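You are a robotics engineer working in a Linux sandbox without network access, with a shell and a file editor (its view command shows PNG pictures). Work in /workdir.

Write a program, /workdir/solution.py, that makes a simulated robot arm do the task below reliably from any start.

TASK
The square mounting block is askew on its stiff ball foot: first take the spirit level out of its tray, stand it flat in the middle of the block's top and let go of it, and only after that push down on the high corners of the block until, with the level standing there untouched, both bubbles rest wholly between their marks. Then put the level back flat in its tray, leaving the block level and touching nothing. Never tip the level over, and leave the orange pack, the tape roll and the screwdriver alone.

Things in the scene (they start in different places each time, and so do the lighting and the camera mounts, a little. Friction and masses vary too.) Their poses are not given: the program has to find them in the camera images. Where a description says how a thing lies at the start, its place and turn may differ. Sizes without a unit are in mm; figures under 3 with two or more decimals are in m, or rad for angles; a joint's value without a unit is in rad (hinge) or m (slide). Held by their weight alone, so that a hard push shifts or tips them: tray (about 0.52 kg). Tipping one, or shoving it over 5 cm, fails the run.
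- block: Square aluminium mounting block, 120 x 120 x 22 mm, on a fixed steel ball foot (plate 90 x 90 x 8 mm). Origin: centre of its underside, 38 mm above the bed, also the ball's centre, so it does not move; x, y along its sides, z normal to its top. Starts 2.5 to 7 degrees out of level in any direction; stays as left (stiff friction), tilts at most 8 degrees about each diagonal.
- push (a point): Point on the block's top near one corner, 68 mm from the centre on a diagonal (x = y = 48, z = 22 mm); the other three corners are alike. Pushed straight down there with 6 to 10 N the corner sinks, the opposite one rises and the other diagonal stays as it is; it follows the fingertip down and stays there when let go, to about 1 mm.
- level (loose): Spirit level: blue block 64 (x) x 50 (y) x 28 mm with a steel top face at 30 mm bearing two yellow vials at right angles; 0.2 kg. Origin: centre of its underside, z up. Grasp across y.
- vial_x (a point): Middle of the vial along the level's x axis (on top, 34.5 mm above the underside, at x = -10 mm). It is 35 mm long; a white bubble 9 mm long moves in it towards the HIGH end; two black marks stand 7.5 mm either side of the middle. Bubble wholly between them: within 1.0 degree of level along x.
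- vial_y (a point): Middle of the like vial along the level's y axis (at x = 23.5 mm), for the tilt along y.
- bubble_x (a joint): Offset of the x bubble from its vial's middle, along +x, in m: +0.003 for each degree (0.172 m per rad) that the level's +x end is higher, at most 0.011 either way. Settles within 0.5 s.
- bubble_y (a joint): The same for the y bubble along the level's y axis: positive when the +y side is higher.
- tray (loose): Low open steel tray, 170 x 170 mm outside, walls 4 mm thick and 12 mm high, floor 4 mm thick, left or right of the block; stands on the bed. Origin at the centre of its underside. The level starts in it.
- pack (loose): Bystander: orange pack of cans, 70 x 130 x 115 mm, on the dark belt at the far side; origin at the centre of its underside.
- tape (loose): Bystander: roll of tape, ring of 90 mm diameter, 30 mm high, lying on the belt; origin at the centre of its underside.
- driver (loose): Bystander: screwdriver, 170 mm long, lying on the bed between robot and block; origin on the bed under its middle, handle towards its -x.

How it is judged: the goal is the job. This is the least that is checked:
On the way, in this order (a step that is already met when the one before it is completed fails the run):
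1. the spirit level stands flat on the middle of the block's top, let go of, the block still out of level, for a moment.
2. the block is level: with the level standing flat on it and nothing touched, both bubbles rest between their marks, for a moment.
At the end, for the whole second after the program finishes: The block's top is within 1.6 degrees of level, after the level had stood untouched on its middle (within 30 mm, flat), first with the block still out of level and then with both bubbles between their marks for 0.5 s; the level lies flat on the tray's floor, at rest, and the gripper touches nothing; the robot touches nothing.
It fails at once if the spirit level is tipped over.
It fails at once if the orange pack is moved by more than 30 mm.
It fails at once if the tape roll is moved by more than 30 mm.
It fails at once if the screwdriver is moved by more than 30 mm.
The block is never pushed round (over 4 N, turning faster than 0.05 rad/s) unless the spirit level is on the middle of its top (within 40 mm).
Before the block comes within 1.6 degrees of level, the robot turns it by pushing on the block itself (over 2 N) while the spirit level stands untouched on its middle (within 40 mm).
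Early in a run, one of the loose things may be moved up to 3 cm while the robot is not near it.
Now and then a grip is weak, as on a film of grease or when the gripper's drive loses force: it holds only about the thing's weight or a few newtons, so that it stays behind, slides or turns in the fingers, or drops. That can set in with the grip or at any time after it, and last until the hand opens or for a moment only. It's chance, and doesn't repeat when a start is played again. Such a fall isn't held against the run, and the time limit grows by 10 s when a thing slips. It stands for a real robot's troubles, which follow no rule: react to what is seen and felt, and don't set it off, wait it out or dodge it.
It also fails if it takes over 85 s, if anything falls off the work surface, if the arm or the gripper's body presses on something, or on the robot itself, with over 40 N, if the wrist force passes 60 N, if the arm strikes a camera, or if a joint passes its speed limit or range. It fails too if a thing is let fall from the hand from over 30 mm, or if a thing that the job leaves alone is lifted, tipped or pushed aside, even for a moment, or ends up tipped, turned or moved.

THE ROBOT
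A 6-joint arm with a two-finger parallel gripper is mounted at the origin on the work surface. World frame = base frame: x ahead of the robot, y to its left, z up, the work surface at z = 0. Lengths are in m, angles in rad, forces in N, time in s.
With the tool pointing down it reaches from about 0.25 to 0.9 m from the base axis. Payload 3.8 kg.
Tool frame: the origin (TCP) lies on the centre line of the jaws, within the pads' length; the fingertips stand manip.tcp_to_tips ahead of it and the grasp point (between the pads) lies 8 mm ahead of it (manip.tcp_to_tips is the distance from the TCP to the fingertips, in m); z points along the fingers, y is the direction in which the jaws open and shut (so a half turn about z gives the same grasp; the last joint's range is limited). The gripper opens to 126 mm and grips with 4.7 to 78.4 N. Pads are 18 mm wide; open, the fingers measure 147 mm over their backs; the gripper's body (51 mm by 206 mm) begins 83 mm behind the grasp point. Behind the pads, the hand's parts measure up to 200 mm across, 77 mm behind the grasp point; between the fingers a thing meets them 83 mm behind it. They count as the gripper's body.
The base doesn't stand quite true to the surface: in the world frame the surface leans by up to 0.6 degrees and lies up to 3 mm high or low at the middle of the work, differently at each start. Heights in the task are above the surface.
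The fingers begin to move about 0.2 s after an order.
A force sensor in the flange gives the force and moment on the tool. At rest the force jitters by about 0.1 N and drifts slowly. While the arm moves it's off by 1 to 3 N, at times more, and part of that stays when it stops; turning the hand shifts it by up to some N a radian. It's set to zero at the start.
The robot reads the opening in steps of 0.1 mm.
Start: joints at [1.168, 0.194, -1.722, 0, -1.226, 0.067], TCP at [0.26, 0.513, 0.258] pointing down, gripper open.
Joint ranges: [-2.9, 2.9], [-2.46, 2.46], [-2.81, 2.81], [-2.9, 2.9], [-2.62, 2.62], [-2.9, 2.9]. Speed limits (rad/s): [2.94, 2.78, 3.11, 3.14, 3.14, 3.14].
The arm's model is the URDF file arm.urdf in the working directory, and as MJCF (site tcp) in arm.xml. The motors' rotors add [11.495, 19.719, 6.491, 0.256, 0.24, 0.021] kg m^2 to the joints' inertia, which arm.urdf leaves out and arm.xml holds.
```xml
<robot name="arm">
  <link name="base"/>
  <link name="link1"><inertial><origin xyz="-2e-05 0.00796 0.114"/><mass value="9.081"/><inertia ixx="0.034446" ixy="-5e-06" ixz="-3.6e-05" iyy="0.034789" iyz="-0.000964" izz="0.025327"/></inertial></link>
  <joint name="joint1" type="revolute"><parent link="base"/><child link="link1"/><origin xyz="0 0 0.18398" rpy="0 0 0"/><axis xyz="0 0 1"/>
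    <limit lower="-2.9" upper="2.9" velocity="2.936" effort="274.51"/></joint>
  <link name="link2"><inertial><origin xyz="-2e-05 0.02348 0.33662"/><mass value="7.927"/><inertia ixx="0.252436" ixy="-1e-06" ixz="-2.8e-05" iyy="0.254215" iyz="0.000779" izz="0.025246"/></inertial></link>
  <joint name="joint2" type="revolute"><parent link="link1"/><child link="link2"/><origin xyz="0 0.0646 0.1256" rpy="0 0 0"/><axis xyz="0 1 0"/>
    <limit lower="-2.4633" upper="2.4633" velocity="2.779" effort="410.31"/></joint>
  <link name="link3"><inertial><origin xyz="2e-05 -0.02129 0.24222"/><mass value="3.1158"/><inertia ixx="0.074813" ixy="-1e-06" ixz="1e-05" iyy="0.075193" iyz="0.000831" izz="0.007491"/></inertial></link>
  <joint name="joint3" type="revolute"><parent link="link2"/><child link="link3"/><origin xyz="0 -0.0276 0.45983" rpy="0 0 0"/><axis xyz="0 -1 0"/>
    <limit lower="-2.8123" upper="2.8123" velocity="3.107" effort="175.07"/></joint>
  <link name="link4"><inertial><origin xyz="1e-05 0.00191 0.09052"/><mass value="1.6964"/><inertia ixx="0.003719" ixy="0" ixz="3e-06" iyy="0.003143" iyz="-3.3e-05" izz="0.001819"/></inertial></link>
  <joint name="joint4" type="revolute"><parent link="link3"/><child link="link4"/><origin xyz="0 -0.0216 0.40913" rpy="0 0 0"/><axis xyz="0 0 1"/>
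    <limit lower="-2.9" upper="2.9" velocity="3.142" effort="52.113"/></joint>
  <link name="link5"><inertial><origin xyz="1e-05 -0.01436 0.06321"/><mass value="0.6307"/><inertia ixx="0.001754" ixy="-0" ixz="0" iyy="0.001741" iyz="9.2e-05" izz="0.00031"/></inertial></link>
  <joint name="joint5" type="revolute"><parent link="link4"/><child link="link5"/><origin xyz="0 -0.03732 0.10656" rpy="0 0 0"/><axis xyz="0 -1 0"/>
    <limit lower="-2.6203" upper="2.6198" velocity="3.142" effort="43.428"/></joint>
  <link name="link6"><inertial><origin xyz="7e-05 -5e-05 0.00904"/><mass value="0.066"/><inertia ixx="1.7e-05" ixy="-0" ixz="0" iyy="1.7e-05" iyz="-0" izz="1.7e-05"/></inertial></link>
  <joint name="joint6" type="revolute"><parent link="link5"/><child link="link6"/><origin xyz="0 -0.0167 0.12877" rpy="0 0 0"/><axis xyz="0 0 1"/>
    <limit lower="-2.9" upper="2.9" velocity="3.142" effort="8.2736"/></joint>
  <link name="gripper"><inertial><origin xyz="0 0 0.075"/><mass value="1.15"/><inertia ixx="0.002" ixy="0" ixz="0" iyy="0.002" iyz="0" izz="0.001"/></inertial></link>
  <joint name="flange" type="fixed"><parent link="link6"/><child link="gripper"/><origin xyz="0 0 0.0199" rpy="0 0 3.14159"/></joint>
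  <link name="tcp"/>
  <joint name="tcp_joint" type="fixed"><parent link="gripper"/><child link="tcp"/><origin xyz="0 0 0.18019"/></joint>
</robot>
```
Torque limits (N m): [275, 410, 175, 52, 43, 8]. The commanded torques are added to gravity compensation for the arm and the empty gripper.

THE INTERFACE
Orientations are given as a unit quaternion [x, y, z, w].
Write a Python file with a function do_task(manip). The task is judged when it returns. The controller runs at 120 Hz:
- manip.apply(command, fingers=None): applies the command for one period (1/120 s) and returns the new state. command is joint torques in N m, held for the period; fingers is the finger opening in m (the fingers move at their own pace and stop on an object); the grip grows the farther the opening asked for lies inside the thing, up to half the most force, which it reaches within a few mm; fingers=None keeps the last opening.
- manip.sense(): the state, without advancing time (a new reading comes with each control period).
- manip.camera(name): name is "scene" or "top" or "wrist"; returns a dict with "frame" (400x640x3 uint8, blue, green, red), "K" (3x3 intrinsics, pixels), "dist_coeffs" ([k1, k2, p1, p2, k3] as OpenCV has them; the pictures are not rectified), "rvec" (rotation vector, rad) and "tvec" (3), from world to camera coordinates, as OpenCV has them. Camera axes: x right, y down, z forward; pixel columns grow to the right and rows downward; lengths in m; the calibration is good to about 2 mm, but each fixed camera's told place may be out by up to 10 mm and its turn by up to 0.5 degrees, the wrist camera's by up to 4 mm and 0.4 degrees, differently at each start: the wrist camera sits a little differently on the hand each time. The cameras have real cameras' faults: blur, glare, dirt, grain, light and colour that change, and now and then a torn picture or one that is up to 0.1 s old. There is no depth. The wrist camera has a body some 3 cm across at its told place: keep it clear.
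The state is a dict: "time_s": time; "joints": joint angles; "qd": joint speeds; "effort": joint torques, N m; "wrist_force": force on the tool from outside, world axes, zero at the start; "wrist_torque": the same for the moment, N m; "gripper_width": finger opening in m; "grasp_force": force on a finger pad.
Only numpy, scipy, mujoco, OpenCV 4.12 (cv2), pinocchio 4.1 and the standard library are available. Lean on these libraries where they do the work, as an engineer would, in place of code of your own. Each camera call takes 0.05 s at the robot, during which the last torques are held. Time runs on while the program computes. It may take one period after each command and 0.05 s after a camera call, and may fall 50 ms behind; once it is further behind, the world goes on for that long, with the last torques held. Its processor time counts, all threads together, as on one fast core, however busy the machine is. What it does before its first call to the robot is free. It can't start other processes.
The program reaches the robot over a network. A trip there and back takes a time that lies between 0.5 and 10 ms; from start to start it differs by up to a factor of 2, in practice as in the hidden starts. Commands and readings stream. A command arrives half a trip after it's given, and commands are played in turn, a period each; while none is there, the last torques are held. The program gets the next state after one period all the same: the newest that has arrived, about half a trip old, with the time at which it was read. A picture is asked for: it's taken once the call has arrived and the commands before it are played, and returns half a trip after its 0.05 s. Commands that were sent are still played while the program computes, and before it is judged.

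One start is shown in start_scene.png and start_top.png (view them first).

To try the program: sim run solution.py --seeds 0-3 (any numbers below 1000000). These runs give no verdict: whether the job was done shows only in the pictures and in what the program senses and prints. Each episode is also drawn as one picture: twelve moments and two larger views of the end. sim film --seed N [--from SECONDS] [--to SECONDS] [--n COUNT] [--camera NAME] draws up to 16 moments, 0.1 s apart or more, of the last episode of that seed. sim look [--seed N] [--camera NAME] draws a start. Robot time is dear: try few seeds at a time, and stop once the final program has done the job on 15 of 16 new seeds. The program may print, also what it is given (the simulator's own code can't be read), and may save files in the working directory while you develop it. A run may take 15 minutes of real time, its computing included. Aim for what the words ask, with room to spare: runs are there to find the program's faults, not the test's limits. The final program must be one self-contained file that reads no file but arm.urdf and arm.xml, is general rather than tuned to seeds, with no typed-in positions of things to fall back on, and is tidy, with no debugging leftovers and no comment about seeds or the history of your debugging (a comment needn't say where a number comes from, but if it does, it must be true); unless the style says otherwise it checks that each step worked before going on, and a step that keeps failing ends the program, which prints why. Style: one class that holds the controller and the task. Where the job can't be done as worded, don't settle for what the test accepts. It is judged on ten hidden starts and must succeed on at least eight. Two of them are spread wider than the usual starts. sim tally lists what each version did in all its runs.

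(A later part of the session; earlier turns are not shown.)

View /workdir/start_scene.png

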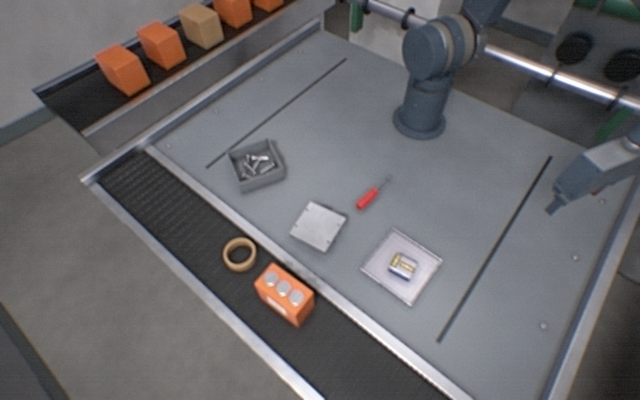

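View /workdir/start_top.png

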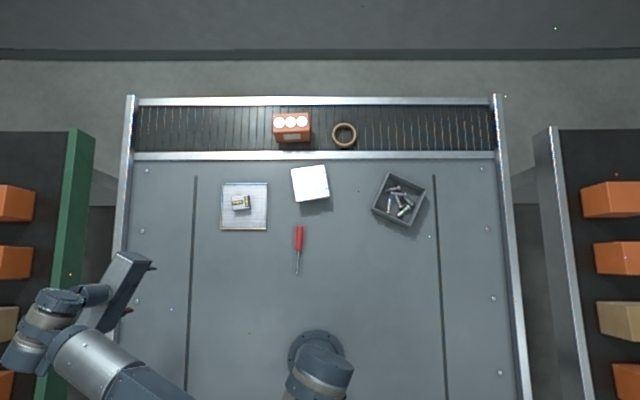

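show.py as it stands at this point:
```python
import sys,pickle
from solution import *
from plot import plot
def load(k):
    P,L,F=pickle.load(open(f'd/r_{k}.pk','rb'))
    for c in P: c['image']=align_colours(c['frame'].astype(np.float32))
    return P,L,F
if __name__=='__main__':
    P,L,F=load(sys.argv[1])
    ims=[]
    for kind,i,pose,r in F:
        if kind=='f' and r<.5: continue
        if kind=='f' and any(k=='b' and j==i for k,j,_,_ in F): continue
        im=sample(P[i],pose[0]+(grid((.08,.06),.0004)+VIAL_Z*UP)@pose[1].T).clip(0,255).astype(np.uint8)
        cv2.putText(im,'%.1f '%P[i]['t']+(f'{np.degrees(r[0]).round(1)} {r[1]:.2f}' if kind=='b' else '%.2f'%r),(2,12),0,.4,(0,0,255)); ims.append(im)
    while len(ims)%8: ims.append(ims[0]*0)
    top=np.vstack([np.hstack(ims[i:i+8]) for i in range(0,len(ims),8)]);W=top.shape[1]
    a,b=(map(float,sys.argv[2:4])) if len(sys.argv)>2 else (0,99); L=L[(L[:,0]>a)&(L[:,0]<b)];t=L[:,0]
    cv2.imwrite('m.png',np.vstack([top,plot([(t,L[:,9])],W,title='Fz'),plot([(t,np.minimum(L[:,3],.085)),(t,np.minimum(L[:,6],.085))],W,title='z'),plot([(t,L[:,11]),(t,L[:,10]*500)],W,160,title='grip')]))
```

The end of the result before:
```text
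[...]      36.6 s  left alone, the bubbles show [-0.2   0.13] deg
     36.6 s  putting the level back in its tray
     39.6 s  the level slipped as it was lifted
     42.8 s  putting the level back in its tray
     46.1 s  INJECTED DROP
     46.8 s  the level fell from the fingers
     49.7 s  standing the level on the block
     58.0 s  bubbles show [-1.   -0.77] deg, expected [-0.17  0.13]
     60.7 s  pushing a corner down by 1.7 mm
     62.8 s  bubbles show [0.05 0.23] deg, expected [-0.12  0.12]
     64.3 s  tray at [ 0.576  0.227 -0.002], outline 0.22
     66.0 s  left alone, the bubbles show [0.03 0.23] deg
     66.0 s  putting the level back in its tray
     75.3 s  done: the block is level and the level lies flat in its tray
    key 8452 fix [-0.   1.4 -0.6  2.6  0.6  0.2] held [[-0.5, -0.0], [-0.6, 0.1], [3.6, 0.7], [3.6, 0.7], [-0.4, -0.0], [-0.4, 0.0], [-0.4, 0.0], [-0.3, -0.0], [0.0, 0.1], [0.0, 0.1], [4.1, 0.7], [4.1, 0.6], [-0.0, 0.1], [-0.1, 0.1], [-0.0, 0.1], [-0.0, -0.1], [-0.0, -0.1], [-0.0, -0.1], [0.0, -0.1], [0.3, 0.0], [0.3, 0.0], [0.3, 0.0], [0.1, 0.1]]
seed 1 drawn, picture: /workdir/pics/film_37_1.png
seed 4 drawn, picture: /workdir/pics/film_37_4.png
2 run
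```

```bash
cd /workdir; sim run devinj.py --seeds 5,6 | grep -v -e printed -e touch
```

```bash
cd /workdir; sed -n 320,840p solution.py
```

```text
seed 5: ran (47.93 s, 5.3 s of it while the program computed)
  peaks (forces smoothed over 0.04 s; joint_speed as a share of its limit): {'wrist_N': 21.98, 'joint_speed': 0.74}
      5.4 s  block at [0.5464 0.1026 0.0586], 3.6 deg out of level, edges fit 0.86
      8.2 s  standing the level on the block
     12.2 s  INJECTED DROP
     12.8 s  the level fell from the fingers
     15.5 s  standing the level on the block
     21.6 s  the level has moved in the fingers
     29.1 s  standing the level on the block
     46.4 s  stopped: the level cannot be found standing upright
    key 11418 fix [-1.   2.9 -0.7 -0.6 -0.1  0.2] held [[-0.1, 0.1], [-0.1, 0.1], [-0.1, 0.1], [-11.1, -0.0], [-11.1, -0.0], [-11.3, -0.0], None, None, [0.0, -0.1], [0.0, -0.1], [0.0, -0.1], [0.6, -0.2]]
seed 6: ran (50.04 s, 3.52 s of it while the program computed)
  peaks (forces smoothed over 0.04 s; joint_speed as a share of its limit): {'wrist_N': 8.01, 'joint_speed': 0.74}
      5.9 s  block at [0.5687 0.0953 0.0618], 5.0 deg out of level, edges fit 0.83
      9.9 s  standing the level on the block
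     19.9 s  bubbles show [3.61 2.56] deg, expected [3.93 3.13]
     22.7 s  pushing a corner down by 6.1 mm
     26.6 s  pushing a corner down by 1.4 mm
     28.9 s  bubbles show [-0.03  0.18] deg, expected [0.03 0.03]
     30.4 s  tray at [ 0.504 -0.178  0.003], outline 0.20
     32.0 s  left alone, the bubbles show [-0.07  0.17] deg
     32.0 s  putting the level back in its tray
     35.8 s  INJECTED DROP
     36.3 s  the level fell from the fingers
     39.1 s  putting the level back in its tray
     48.6 s  done: the block is level and the level lies flat in its tray
    key 35697 fix [-1.7 -0.5  1.8  1.9  2.8  1.1] held [[0.4, -0.2], [0.3, -0.2], [0.4, -0.2], [0.5, -0.3], [0.3, 0.0], [0.3, 0.0], [0.3, 0.0], [0.1, -0.2], [0.1, -0.2], [0.1, -0.2], [0.1, -0.3]]
seed 5 drawn, picture: /workdir/pics/film_39_5.png
seed 6 drawn, picture: /workdir/pics/film_39_6.png
2 run
```

```text
        match = whiteness @ blobs / (np.linalg.norm(whiteness) + 1e-6)
        slopes.append(places[match.argmax()] / BUBBLE_PER_RAD)
        clarity.append(match.max())
    return np.array(slopes), min(clarity)


class LevellingJob:
    """The arm's controller and the task."""

    def __init__(self, manip):
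        self.manip = manip
        self.model = mujoco.MjModel.from_xml_path("arm.xml")
        self.model.opt.gravity[:] = 0  # the robot compensates gravity itself
        self.data = mujoco.MjData(self.model)
        self.state = manip.sense()
        self.target = np.array(self.state["joints"])
        self.integral = np.zeros(6)
        self.opening = OPEN
        self.forces = []  # upward force on the hand, period by period
        self.rest_force = 0.0  # its reading before the latest landing
        self.camera_fix = np.zeros(6)
        self.home = self.hand()
        self.camera_offset = None  # the wrist camera's place in the hand's frame
        self.block = None  # pose of the middle of the block's top
        self.tray = None  # middle of the tray's floor
        self.level = None  # pose of the level where it was last seen standing
        self.grip = None  # pose of the level in the hand's frame, while it is held
        self.grip_seen = []  # where the camera saw its vials just after gripping
        self.levelled = False  # the bubbles have shown the block level, and nothing has hit it since
        self.touch_error = None  # felt minus seen height of the block

    # ---- Control. The hand's pose is that of the point between the fingertips. ----

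    def hand_at(self, joints):
        self.data.qpos[:] = joints
        mujoco.mj_kinematics(self.model, self.data)
        R = self.data.site_xmat[0].reshape(3, 3).copy()
        return self.data.site_xpos[0] + self.manip.tcp_to_tips * R[:, 2], R

    def hand(self):
        return self.hand_at(self.state["joints"])

    def solve(self, place, R, joints):
        """Joint angles near `joints` that give the hand this pose."""
        jacobian = np.zeros((6, 6))
        for _ in range(30):
            now, R_now = self.hand_at(joints)
            error = np.r_[place - now, cv2.Rodrigues(R @ R_now.T)[0].ravel()]
            if abs(error[:3]).max() < 1e-6 and abs(error[3:]).max() < 3e-5:
                if (abs(joints) < self.model.jnt_range[:, 1] - 0.05).all():
                    return joints
                break
            mujoco.mj_comPos(self.model, self.data)
            mujoco.mj_jac(self.model, self.data, jacobian[:3], jacobian[3:], now, self.model.nbody - 1)
            change = np.linalg.solve(jacobian, error)
            joints = joints + change * min(1, 0.3 / abs(change).max())
        raise RuntimeError(f"the hand cannot reach {place.round(3)}")

    def step(self, joints, speed=np.zeros(6), acceleration=np.zeros(6)):
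        """One period of computed-torque control with friction compensation."""
        error = joints - DT * speed - self.state["joints"]
        self.integral = 0.99 * self.integral + 4 * DT * np.clip(error, -0.003, 0.003)
        self.data.qpos[:], self.data.qvel[:] = self.state["joints"], speed
        self.data.qacc[:] = (acceleration + BANDWIDTH ** 2 * (error + self.integral)
                             + 1.6 * BANDWIDTH * (speed - self.state["qd"]))
        mujoco.mj_inverse(self.model, self.data)
        friction = 0.97 * DRY_FRICTION * np.tanh((speed + 4 * error) / 0.002) + WET_FRICTION * speed
        self.target = joints
        self.command(self.data.qfrc_inverse + friction)

    def command(self, torques):
        self.state = self.manip.apply(torques, self.opening)
        self.forces.append(self.state["wrist_force"][2])

    def wait(self, seconds):
        for _ in range(round(seconds / DT)):
            self.step(self.target)

    def path_to(self, place, R):
        """Joint spline over 0..1 that takes the hand along a straight line, and the line's length."""
        ends = []
        for p, axes in (self.hand_at(self.target), (place, R)):
            yaw = nearest(heading(axes), np.arctan2(p[1], p[0]), 2 * np.pi)
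            ends.append(np.r_[p, yaw, Rotation.from_matrix(axes @ FLIP @ rot(-yaw * UP)).as_rotvec()])
        knots = [self.target]
        for x in np.linspace(*ends, 9)[1:]:
            knots.append(self.solve(x[:3], rot(x[4:]) @ rot(x[3] * UP) @ FLIP, knots[-1]))
        return CubicSpline(np.linspace(0, 1, 9), knots), np.linalg.norm(ends[1][:3] - ends[0][:3])

    def move(self, place, R=None, acceleration=2.0, stop=None):
        """Minimum-jerk move; brakes and returns False as soon as `stop()` holds."""
        path, length = self.path_to(place, self.hand_at(self.target)[1] if R is None else R)
        turns = abs(path(np.linspace(0, 1, 17), 1)).max(0)
        duration = max(0.3, 1.875 * (turns / (0.75 * SPEED_LIMITS)).max(), np.sqrt(5.77 * turns.max() / 9),
                       np.sqrt(5.77 * length / acceleration))
        u, pace, stopped = 0.0, 1.0, False
        while u < 1 and pace > 0:
            stopped = stopped or (stop is not None and stop())
            s, ds = u ** 3 * (10 - 15 * u + 6 * u * u), 30 * (u * (1 - u)) ** 2 / duration
            dds = 60 * u * (1 - u) * (1 - 2 * u) / duration ** 2 * pace ** 2
            if stopped:
                braking = 4 / max(ds * length, 0.1)
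                pace, dds = max(0.0, pace - braking * DT), dds - braking * ds
            self.step(path(s), path(s, 1) * ds * pace, path(s, 1) * dds + path(s, 2) * (ds * pace) ** 2)
            u += pace * DT / duration
        if not stopped:
            self.target = path(1.0)
        return not stopped

    def creep(self, shift, force, speed=CREEP):
        """Slow straight move that ends early, returning True, if the upward force passes `force`."""
        place, R = self.hand_at(self.target)
        path, length = self.path_to(place + shift, R)
        s = ds = 0.0
        while s < 1 and not self.dropped():
            if self.pressing(force):
                return True
            ds = min(speed / length, ds + 0.1 * DT / length)
            s = min(1.0, s + ds * DT)
            self.step(path(s), path(s, 1) * ds)
        return False

    def pressing(self, force):
        return np.mean(self.forces[-3:]) > force

    def dropped(self):
        """Whether the fingers have closed through the place where they held the level."""
        return self.grip is not None and self.state["gripper_width"] < self.opening + 0.003

    def tare(self):
        self.wait(0.15)
        return np.mean(self.forces[-10:])

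    def descend(self, place, force):
        """Moves down; returns False if the upward force passes `force` or the level falls on the way."""
        return self.move(place, acceleration=0.45, stop=lambda: self.pressing(force) or self.dropped())

    def land(self, place, margin, overrun, force):
        """Comes down to `margin` above `place`, then feels for contact; returns whether there was one."""
        self.rest_force = self.tare()
        if not self.descend(place + margin * UP, self.rest_force + force + 1.5):
            self.move(self.hand()[0] + 0.003 * UP)
        self.wait(0.05)
        return self.creep(place - overrun * UP - self.hand_at(self.target)[0], self.rest_force + force)

    def rise(self, height, **options):
        place, _ = self.hand_at(self.target)
        return place[2] >= height or self.move(np.r_[place[:2], height], **options)

    def set_fingers(self, opening):
        """Orders an opening and waits until the fingers have reached it or stopped on something."""
        self.opening = opening
        self.wait(0.3)
        for _ in range(20):
            width = self.state["gripper_width"]
            self.wait(0.06)
            if abs(self.state["gripper_width"] - width) < 0.0005:
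                break

    def upright(self, yaw, place, period=np.pi / 2):
        """Hand pointing down at `yaw`, modulo `period`, with the last joint nearest its middle."""
        return rot(nearest(yaw, np.arctan2(place[1], place[0]), period) * UP) @ FLIP

    def clear_height(self):
        """Fingertip height that clears the level on the tilted block."""
        return self.block[0][2] + 0.055

    # ---- Seeing. ----

    def shoot(self, camera="wrist"):
        """A picture with the arm at rest; joint friction holds it while the picture is worked on."""
        self.command(np.zeros(6))
        shot = dict(self.manip.camera(camera))
        self.state = self.manip.sense()
        shot["image"] = shot["frame"].astype(np.float32)
        shot["fix"] = np.zeros(6)
        if camera == "wrist":
            shot.update(image=align_colours(shot["image"]), fix=self.camera_fix)
        return shot

    def look(self, point, height, R, aside=(0.0, 0.0)):
        """Brings the wrist camera `height` above `point`, shifted by `aside` in the hand's x and y."""
        place = point + height * UP + R @ (np.r_[aside, 0] - self.camera_offset)
        self.move(place, R)
        self.wait(0.2)

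    def fixed_shots(self):
        """Pictures from both fixed cameras, with the arm out of their way."""
        if np.linalg.norm(self.hand()[0] - self.home[0]) > 0.01:
            self.move(*self.home)
        return [self.shoot(camera) for camera in ("top", "scene")]

    def yellow_spots(self, shots):
        """The likeliest places of the level in the fixed cameras' pictures, best first."""
        points = BED_MIDDLE + grid(2 * np.array(BED_REACH), 0.004) + (TRAY_FLOOR + VIAL_Z) * UP
        yellow = sum(yellowness(sample(shot, points)) for shot in shots)
        yellow = cv2.GaussianBlur(yellow, (0, 0), 2.5) - cv2.GaussianBlur(yellow, (0, 0), 7)
        spots = []
        for _ in range(3):
            spots.append(points[np.unravel_index(yellow.argmax(), yellow.shape)] - VIAL_Z * UP)
            yellow[np.linalg.norm(points - spots[-1], axis=2) < 0.12] = -np.inf
        return spots

    def measure_block(self, shots, height):
        """Finds the block roughly in `shots`, then exactly with the wrist camera from three sides."""
        top, yaw, _ = find_square(shots, BED_MIDDLE + (BALL_Z + BLOCK_THICK) * UP, BED_REACH,
                                  BLOCK_SIDE, 0.004, plain=0.5, slack=5)
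        R, views = self.upright(yaw, top), []
        for turn, lower in ((1, 0), (0, 0.02), (-1, 0)):
            self.look(top, height - lower, rot(turn * np.pi / 2 * UP) @ R, (0.06, 0))
            views += [self.shoot(), self.shoot()]
        top, yaw, _ = find_square(views[::2], top, (0.04, 0.04), BLOCK_SIDE, 0.003, plain=0.5, slack=3)
        block, fix, share = fit_block(views, top, yaw)
        self.report(f"block at {block[0].round(4)}, {np.degrees(np.arccos(block[1][2, 2])):.1f} deg "
                    f"out of level, edges fit {share:.2f}")
        if share > 0.4:
            self.block, self.camera_fix = block, fix
        return share > 0.4

    def on_block(self, point, margin=0.0):
        return abs((point - self.block[0]) @ self.block[1])[:2].max() < BLOCK_SIDE / 2 + margin

    def spot_level(self, shot, near, reach):
        """Pose and match of the level standing within `reach` of `near`, on the block or below it."""
        supports = [(np.r_[near[:2], TRAY_FLOOR], np.eye(3))]
        if self.on_block(near, reach):
            top, R = self.block
            supports.append((near - R[:, 2] * ((near - top) @ R[:, 2]), R))
        fits = [fit_level(shot, find_level(shot, *support, reach), [0.01, 0.01, 0.003, 0.01, 0.01, 0.2])
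                for support in supports]
        return max(fits, key=lambda fit: fit[1])

    def search_level(self, places):
        """Looks for the level from high above each of the places in turn."""
        for place in places:
            self.rise(self.clear_height())
            self.look(np.r_[place[:2], 0], 0.37, self.upright(0, place), (0.025, 0))
            for _ in range(2):
                pose, match = self.spot_level(self.shoot(), place, 0.10)
                if match > GOOD_MATCH:
                    self.level = pose
                    return True
        return False

    def relocate_level(self, places):
        """Finds the level at one of the places, or failing that wherever the fixed cameras suggest."""
        self.opening = OPEN
        if not (self.search_level(places) or self.search_level(self.yellow_spots(self.fixed_shots()))):
            raise RuntimeError("the level cannot be found standing upright")

    def inspect_level(self):
        """Measures the level from close above; returns the slopes that its two bubbles show.

        A result needs two pictures that agree; against glare and dirt it tries other viewpoints."""
        self.rise(self.clear_height())
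        for aside in ((0, 0), (0.025, 0.02), (0.01, -0.03), (0.04, 0)):
            origin, R = self.level
            vial = origin + R @ np.r_[VIALS[0][0], VIAL_Z]
            height = max(0.2, self.clear_height() - vial[2] - self.camera_offset[2])
            self.look(vial, height, self.upright(heading(R), origin, np.pi), aside)
            readings = []
            for _ in range(3):
                shot = self.shoot()
                pose, match = self.spot_level(shot, origin, 0.04)
                if match < GOOD_MATCH:
                    continue
                self.level = pose
                slopes, clarity = read_bubbles(shot, pose)
                if clarity < 0.7:
                    continue
                for earlier, place in readings:
                    if abs(slopes - earlier).max() < 0.003 and np.linalg.norm(place - pose[0]) < 0.002:
                        return (slopes + earlier) / 2
                readings.append((slopes, pose[0]))
            if self.level[0] is origin:
                self.relocate_level([origin])
        raise RuntimeError("the level's vials cannot be read")

    def measure_tray(self):
        """Finds the tray's middle, starting from where it was last known to be."""
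        self.rise(self.clear_height())
        for _ in range(3):
            rim = np.r_[self.tray[:2], TRAY_WALL]
            self.look(rim, 0.36, self.upright(heading(self.hand()[1]), rim, np.pi), (0.025, 0))
            found, _, score = find_square([self.shoot(), self.shoot()], rim, (0.08, 0.08), TRAY_SIDE - 0.002, 0.003)
            if score > 0.14:
                self.tray = np.r_[found[:2], self.tray[2]]
                self.report(f"tray at {self.tray.round(3)}, outline {score:.2f}")
                if np.linalg.norm(found - rim) < 0.05:
                    return
        raise RuntimeError("the tray cannot be made out")

    def held_vials(self):
        """Where the held level's vials appear, in the hand's xy plane; None if they do not show."""
        shot = self.shoot()
        hand = self.hand()
        pose = find_level(shot, *compose(hand, self.grip), 0.02, yaws=[0])
        pose, match = fit_level(shot, pose, [0.01, 0.01, 0.0001, 0.001, 0.001, 0.1])
        return compose(inverse(hand), pose)[0][:2] if match > 0.4 else None

    def slipped(self):
        """Whether the level has moved in the fingers since it was gripped, by two pictures out of two."""
        for _ in range(2):
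            now = self.held_vials()
            if now is not None and any(np.linalg.norm(now - seen) < 0.0012 for seen in self.grip_seen):
                return False
        return True

    # ---- Handling the level. ----

    def choose_grip(self):
        """Hand pose for gripping the level, and its width there; across y unless the block is in the way."""
        origin, R = self.level
        options = []
        for axis, shift in ((1, 0), (1, 0.014), (1, -0.014), (0, 0), (0, 0.01), (0, -0.01)):
            yaw = nearest(heading(R) + (1 - axis) * np.pi / 2, np.arctan2(origin[1], origin[0]), np.pi)
            hand = R @ rot((yaw - heading(R)) * UP) @ FLIP
            place = origin + GRIP_HEIGHT * R[:, 2] + shift * R[:, 1 - axis]
            span = LEVEL_SIZE[axis] + 2 * FINGER_GAP + 0.04
            blocked = origin[2] < BALL_Z and sum(self.on_block(point, 0.005) for point in
                                                 place + grid((0.02, span), 0.01).reshape(-1, 3) @ hand.T)
            options.append((blocked, place, hand, LEVEL_SIZE[axis]))
        return min(options, key=lambda option: option[0])[1:]

    def let_go(self):
        self.grip = None
        self.set_fingers(min(OPEN, self.state["gripper_width"] + 2 * FINGER_GAP))
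        place, R = self.hand_at(self.target)
        self.move(place - 0.035 * R[:, 2])

    def pick_up(self):
        """Grips the level and lifts it a little; returns whether it came along."""
        place, R, width = self.choose_grip()
        self.opening = width + 2 * FINGER_GAP
        self.move(place - R[:, 2] * max(0.045, self.hand()[0][2] - place[2] - 0.01), R)
        if not self.descend(place, self.tare() + 6):
            self.move(self.hand()[0] + 0.002 * UP)
            if self.hand()[0][2] > place[2] + 0.009:
                self.report("something stopped the fingers above the level")
                return False
        self.set_fingers(width - 0.008)
        if abs(self.state["gripper_width"] - width) > 0.004:
            self.report("the fingers did not close on the level")
            self.let_go()
            return False
        self.grip = compose(inverse(self.hand()), self.level)
        self.grip[0][1] = 0  # the jaws centre the level
        self.grip_seen = [seen for seen in (self.held_vials(), self.held_vials()) if seen is not None]
        self.move(place + 0.015 * UP, acceleration=0.6)
        self.wait(0.12)
        if not self.dropped() and not self.slipped():
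            return True
        self.report("the level slipped as it was lifted")
        self.creep(-0.015 * UP, self.tare() + 3.5, speed=0.015)
        self.let_go()
        return False

    def hand_for(self, origin, R, period):
        """Hand pose that stands the held level at `origin` on the plane R, its yaw modulo `period`."""
        yaw = heading(R @ self.grip[1].T)
        turn = nearest(yaw, np.arctan2(origin[1], origin[0]), period) - yaw
        return compose((origin, R @ rot(turn * UP)), inverse(self.grip))

    def carry(self, origin, R, period):
        """Carries the held level to a surface and stands it there; returns False if it fell on the way."""
        height = self.block[0][2] + 0.034 + GRIP_HEIGHT
        place, hand = self.hand_for(origin, R, period)
        gently = dict(acceleration=1.2, stop=self.dropped)
        if not (self.rise(height, **gently) and self.move(np.r_[place[:2], height], hand, **gently)):
            return False
        if place[2] + 0.04 < height:
            self.descend(place + 0.034 * UP, self.tare() + 6)
        margin = 0.022 if self.slipped() else 0.006
        if self.dropped():
            return False
        if margin > 0.006:
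            self.report("the level has moved in the fingers")
        felt = self.land(place, margin, 0.008, 3.5)
        if self.dropped():
            return False
        if not felt:
            self.report("no firm contact felt under the level")
        self.level = compose(self.hand(), self.grip)
        self.let_go()
        return True

    def transfer(self, origin, R, period):
        """One try at standing the level at `origin`; afterwards the hand is empty, whatever happened."""
        if self.pick_up() and not self.carry(origin, R, period):
            self.report("the level fell from the fingers")
            place, self.grip = self.hand()[0], None
            self.rise(self.clear_height())
            self.relocate_level([place])
            if self.on_block(place, 0.04) or self.on_block(self.level[0], 0.04):
                self.levelled = False

    def level_stands_at(self, origin, tolerance):
        return np.linalg.norm((self.level[0] - origin)[:2]) < tolerance

    # ---- Levelling the block. ----

    def block_slope(self):
        normal = self.block[1][:, 2]
        return -normal[:2] / normal[2]

    def set_block_slope(self, slope):
        """Turns the known poses of the block, and of the level on it, about the ball."""
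        top, R = self.block
        ball = top - BLOCK_THICK * R[:, 2]
        normal = np.r_[-slope, 1] / np.linalg.norm(np.r_[slope, 1])
        turn = rot(np.cross(R[:, 2], normal))
        self.block, self.level = (compose((ball - turn @ ball, turn), pose) for pose in (self.block, self.level))

    def note_bubbles(self, slopes):
        """Takes the block's slope from the bubbles; one at its stop only gives a lower bound."""
        axes = self.level[1][:2, :2]
        known = self.block_slope() @ axes
        beyond = (abs(slopes) > 0.9 * BUBBLE_STOP / BUBBLE_PER_RAD) & (known * np.sign(slopes) > abs(slopes))
        self.report(f"bubbles show {np.degrees(slopes).round(2)} deg, expected {np.degrees(known).round(2)}")
        self.set_block_slope(np.linalg.solve(axes.T, np.where(beyond, known, slopes)))

    def touch_point(self, corner, hand):
        """Where the shut fingertips are when they rest on a corner of the block."""
        top, R = self.block
        return top + R @ corner + UP * (abs(self.block_slope() @ hand[:2, :2]) @ TIP_SIZE / 2)

    def push_corner(self, corner):
        """Pushes a high corner down until its diagonal is level."""
        hand = self.upright(heading(self.block[1]), self.block[0])
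        start = self.touch_point(corner, hand)
        self.move(np.r_[start[:2], self.clear_height()], hand)
        if self.state["gripper_width"] > 0.003:
            self.set_fingers(0.0)
        margin = 0.007 if self.touch_error is None else self.touch_error + 0.005
        if not self.land(start, margin, 0.009, 3.0):
            raise RuntimeError("the block's corner was not felt")
        felt = self.hand()[0][2]
        self.touch_error = felt - start[2]
        diagonal = (self.block[1] @ corner)[:2] / np.linalg.norm(corner)
        slope = self.block_slope()
        self.set_block_slope(slope - diagonal * (slope @ diagonal))
        shift = self.touch_point(corner, hand) - start
        self.report(f"pushing a corner down by {-1000 * shift[2]:.1f} mm")
        shift[2] += felt - self.hand_at(self.target)[0][2] - GIVE
        if shift[2] < 0 and self.creep(shift, self.rest_force + 25):
            self.report("the corner resists")
        self.wait(0.15)
        self.rise(self.clear_height())

    def level_block(self, slopes):
        """Pushes high corners and reads the bubbles again, until both are well between their marks.

        Returns False if the level has left the middle and must be stood there again first."""
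        corners = PUSH_XY * np.array([[1, 1, 0], [1, -1, 0], [-1, 1, 0], [-1, -1, 0]])
        for rounds in range(6):
            self.note_bubbles(slopes)
            if abs(slopes).max() < (AIM if rounds < 2 else ACCEPT):
                return True
            if not self.level_stands_at(self.block[0], SEATED + 0.003):
                return False
            self.opening = 0.0
            for turn in range(2):
                heights = corners @ self.block[1][2]
                if turn == 0 or heights.max() > 0.00035:
                    self.push_corner(corners[heights.argmax()])
            slopes = self.inspect_level()
        raise RuntimeError("the block does not come level")

    # ---- The task. ----

    def report(self, text):
        print(f"{self.state['time_s']:5.1f} s  {text}")

    def survey(self):
        """Finds the block and the level."""
        self.camera_offset = (camera_pose(self.shoot(), self.camera_fix)[0] - self.home[0]) @ self.home[1]
        for height in (0.26, 0.31):
            shots = self.fixed_shots()
            if self.measure_block(shots, height):
                self.relocate_level(self.yellow_spots(shots))
                return
        raise RuntimeError("the block cannot be made out")

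    def run(self):
        """Each turn takes the step that the latest look at the level calls for, then looks again."""
        self.survey()
        slopes = self.inspect_level()
        self.tray = self.level[0].copy()
        for _ in range(10):
            if not self.levelled:
                if not self.level_stands_at(self.block[0], SEATED):
                    self.report("standing the level on the block")
                    self.transfer(*self.block, np.pi / 2)
                elif self.level_block(slopes):
                    self.opening = OPEN
                    self.measure_tray()
                    slopes = self.inspect_level()
                    self.levelled = abs(slopes).max() < ACCEPT
                    self.report(f"left alone, the bubbles show {np.degrees(slopes).round(2)} deg")
                    continue
            elif self.level_stands_at(self.tray, 0.025) and abs(slopes).max() < np.radians(2):
                self.report("done: the block is level and the level lies flat in its tray")
                return
            else:
                self.report("putting the level back in its tray")
                self.transfer(self.tray, rot(heading(self.level[1]) * UP), np.pi)
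            slopes = self.inspect_level()
        raise RuntimeError("the level cannot be moved to its place")


def do_task(manip):
    job = LevellingJob(manip)
    try:
        job.run()
    except RuntimeError as error:
        job.report(f"stopped: {error}")
    job.wait(0.1)
    job.command(np.zeros(6))
```

```bash
cd /workdir; cat > fr.py <<'E'
from show import *
P,L,F=load(sys.argv[1]); a,b=map(float,sys.argv[2:4]); ims=[];last=-9
for i,c in enumerate(P):
    if a<c['t']<b and c['name']=='wrist' and c['t']-last>.6:
        last=c['t'];im=cv2.resize(c['frame'][:330,110:530],(400,314)); cv2.putText(im,'%.1f '%c['t']+' '.join('%.2f'%f[3] for f in F if f[0]=='f' and f[1]==i),(4,16),0,.55,(0,0,255),2); ims.append(im)
while len(ims)%4: ims.append(ims[0]*0)
L=L[(L[:,0]>a)&(L[:,0]<b)];t=L[:,0]
cv2.imwrite('m.png',np.vstack([np.hstack(ims[i:i+4]) for i in range(0,len(ims),4)]+[plot([(t,L[:,9])],1600,180),plot([(t,L[:,3]),(t,L[:,10])],1600,180)]))
E
python3 fr.py 11418 12 41
```

View /workdir/m.png

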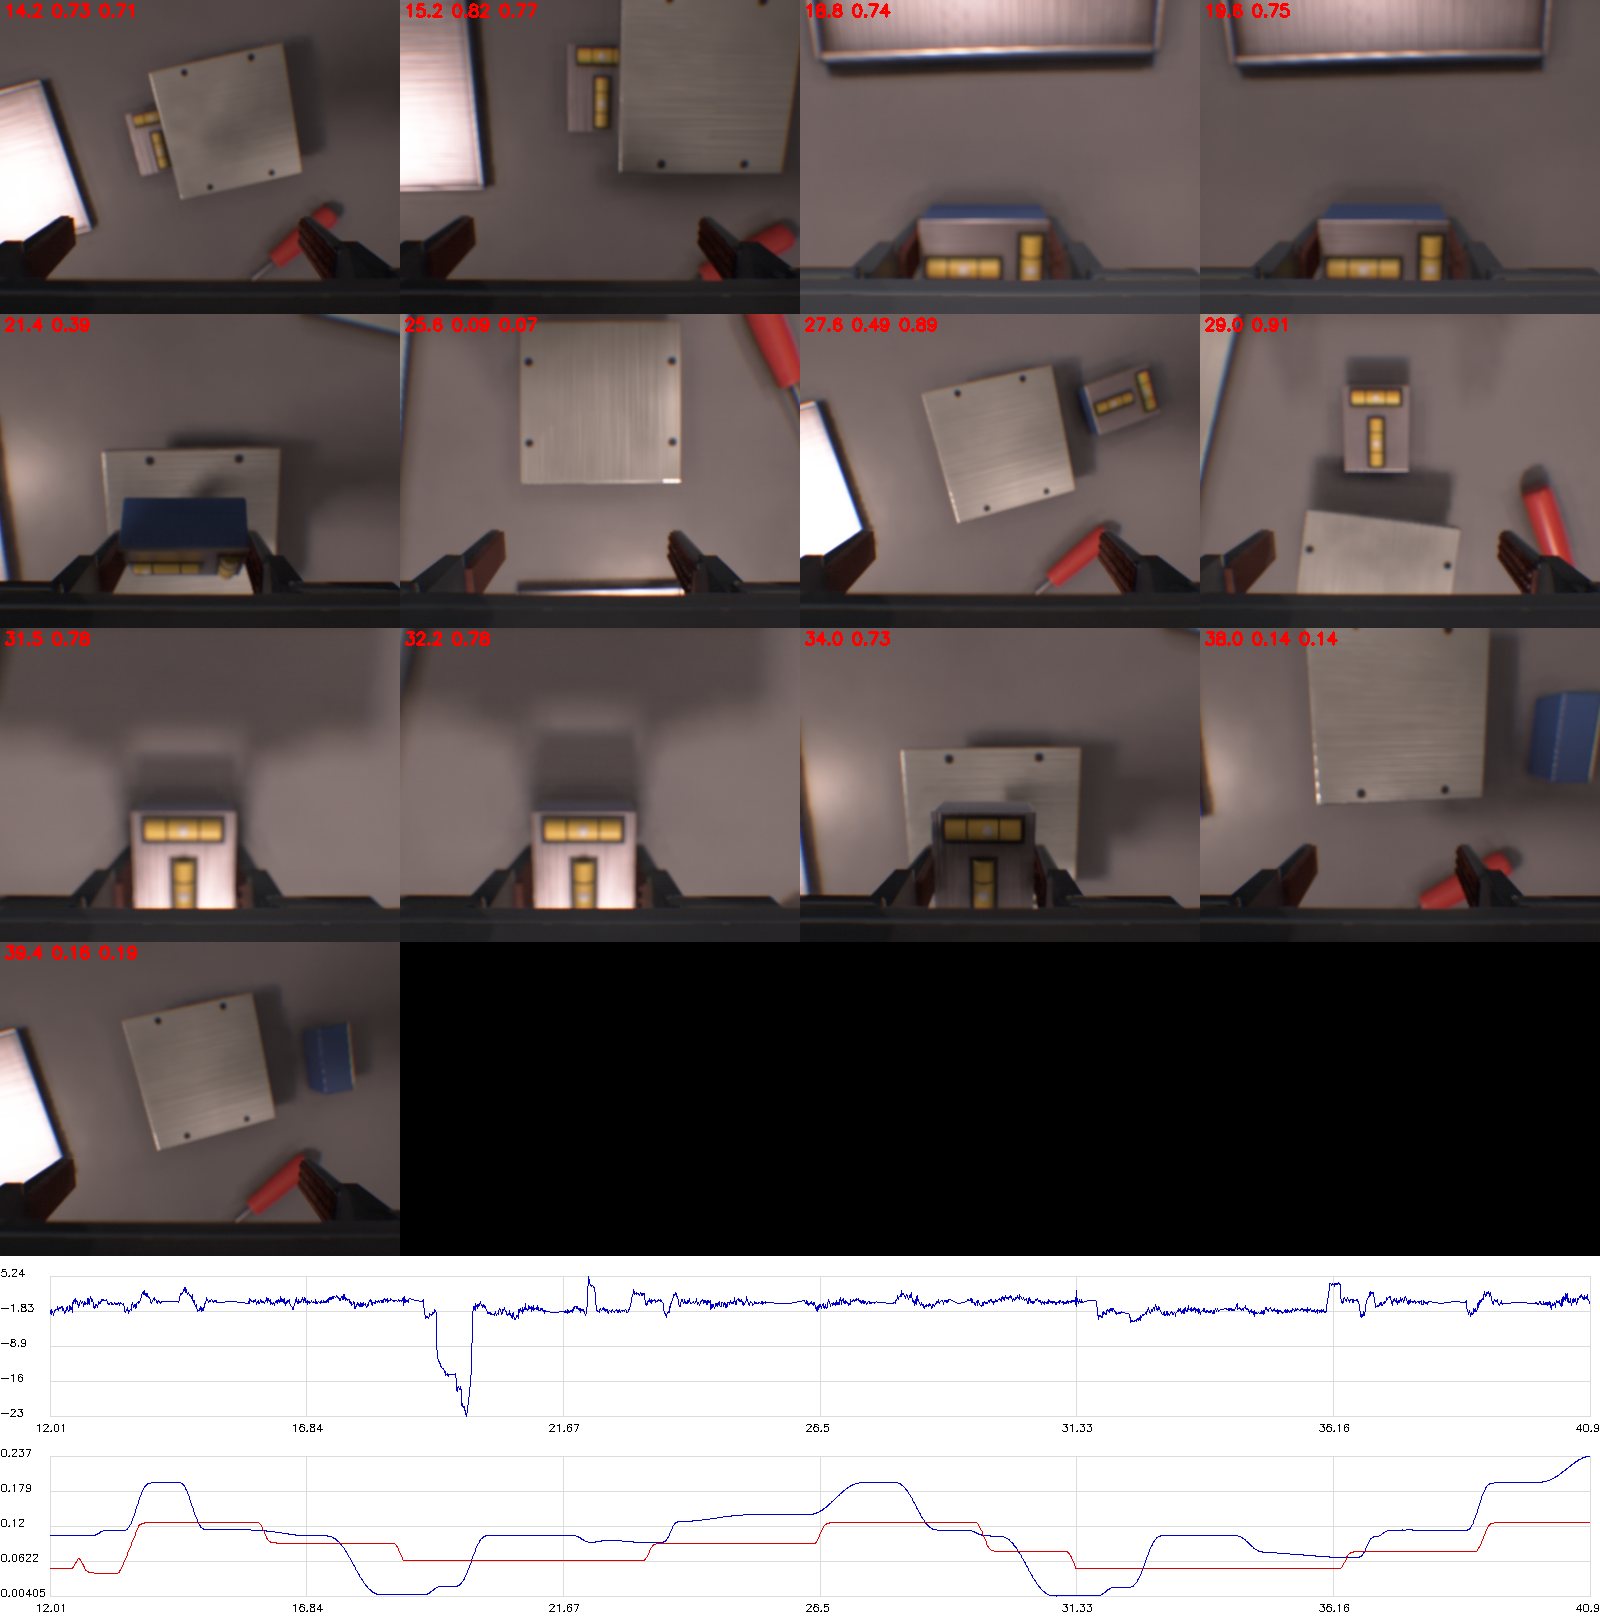

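```bash
cd /workdir; cat > t10.py <<'E'
from show import *
import glob
np.set_printoptions(precision=1,suppress=True,linewidth=200)
P,L,F=load(11418)
for k,i,po,r in F:
    if k=='f' and 14<P[i]['t']<32: print(round(P[i]['t'],1),po[0]*1e3,np.degrees(po[1][:2,2]),round(r,2))
for f in sorted(glob.glob('d/r_*')):
    P,L,F=pickle.load(open(f,'rb'))
    held=[r for k,i,po,r in F if k=='f' and np.linalg.norm(po[0]-P[i]['hand'][0])<.03]
    print(f,'held min %.2f'%min(held),'clar min %.2f'%min(r[1] for k,i,po,r in F if k=='b'),[tuple((po[0]*1e3).round(1).tolist()) for k,i,po,r in F if k=='b'][1::2][:5])
E
python3 t10.py
```

```text
14.2 [529.1 171.8  -3.3] [-0.2  1.1] 0.73
14.2 [530.3 172.   10.2] [-1.1 -2.4] 0.71
15.2 [529.2 172.8  -6. ] [ 0.  -0.1] 0.82
15.2 [527.1 174.1   9.8] [ 0.2 -3.4] 0.77
15.5 [529.2 172.8  -6.1] [ 0. -0.] 0.82
15.5 [527.1 174.1   9.3] [ 0.2 -3.3] 0.77
18.8 [529.5 171.7  -6.2] [ 0.  -0.1] 0.74
18.9 [529.5 171.7  -6.2] [ 0.  -0.1] 0.74
19.6 [529.3 171.4   8. ] [ 0.  -0.1] 0.75
21.4 [553.9 105.2  92.4] [-0.5 -3.5] 0.39
21.6 [554.  105.2  92.4] [-0.5 -3.5] 0.39
25.6 [511.3  99.6   5. ] [-0.2 -0.6] 0.09
25.6 [501.3 115.6  59.5] [-0.6 -2.8] 0.07
25.8 [519.8  67.2   4.1] [0.1 0.5] 0.07
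25.8 [501.2 115.6  59.5] [-0.5 -2.9] 0.07
26.0 [509.8 102.1   4. ] [-0.4  0.2] 0.08
26.0 [501.3 115.6  59.9] [-0.5 -2.8] 0.08
27.6 [581.8   7.   11.5] [ 0.2 -0.1] 0.49
27.6 [587.9  -9.2   9.7] [ 1.6 -4.7] 0.89
29.0 [590.4 -17.3  -8.5] [-0.4  0.3] 0.91
29.1 [590.4 -17.3  -8. ] [-0.4  0.4] 0.9
31.5 [590.5 -17.   -8. ] [-0.4  0.4] 0.78
31.6 [590.5 -17.   -8. ] [-0.4  0.4] 0.78
d/r_11418.pk held min 0.39 clar min 0.90 [(476.5, 354.7, 1.4), (529.2, 172.8, -6.1), (590.4, -17.3, -8.0)]
d/r_13885.pk held min 0.85 clar min 0.97 [(570.0, -349.2, -3.8), (541.4, -75.2, 56.0), (540.3, -75.0, 55.8), (540.2, -75.1, 56.1), (552.3, -346.4, 0.6)]
d/r_16845.pk held min 0.83 clar min 0.95 [(452.1, -345.5, -2.3), (494.6, 8.9, 58.4), (496.1, 8.1, 57.6), (496.1, 8.1, 57.7), (496.0, 8.1, 57.8)]
d/r_18682.pk held min 0.73 clar min 0.98 [(548.2, 246.0, 5.5), (576.6, -66.0, 57.0), (576.5, -67.6, 57.4), (576.7, -67.7, 57.6), (576.5, -67.9, 58.0)]
d/r_30432.pk held min 0.83 clar min 0.91 [(528.1, 264.3, 3.1), (561.7, -42.4, 56.3), (562.6, -42.9, 56.8), (562.7, -43.1, 56.9), (562.8, -43.3, 57.0)]
d/r_35697.pk held min 0.80 clar min 0.92 [(476.8, -175.4, 2.8), (568.7, 94.9, 59.3), (569.8, 96.8, 58.3), (569.6, 96.6, 58.2), (477.0, -166.7, 0.8)]
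d/r_46865.pk held min 0.82 clar min 0.95 [(513.6, -246.3, 1.1), (527.1, 104.1, 55.8), (526.1, 102.4, 56.5), (526.2, 102.9, 56.3), (508.1, -249.7, -1.1)]
d/r_7791.pk held min 0.83 clar min 0.94 [(597.5, 278.1, -1.8), (591.3, 237.3, -1.3), (563.2, 36.9, 56.6), (564.1, 36.3, 56.7), (563.9, 36.3, 56.4)]
d/r_830.pk held min 0.73 clar min 0.95 [(476.9, -424.2, -1.8), (525.7, -125.3, 55.3), (523.5, -125.7, 56.4), (524.1, -125.9, 56.2), (524.1, -125.9, 56.1)]
d/r_8452.pk held min 0.76 clar min 0.97 [(564.4, 227.2, -2.2), (564.2, 227.2, -1.8), (596.7, -66.2, 55.7), (598.4, -66.0, 55.6), (598.3, -66.1, 55.3)]
```

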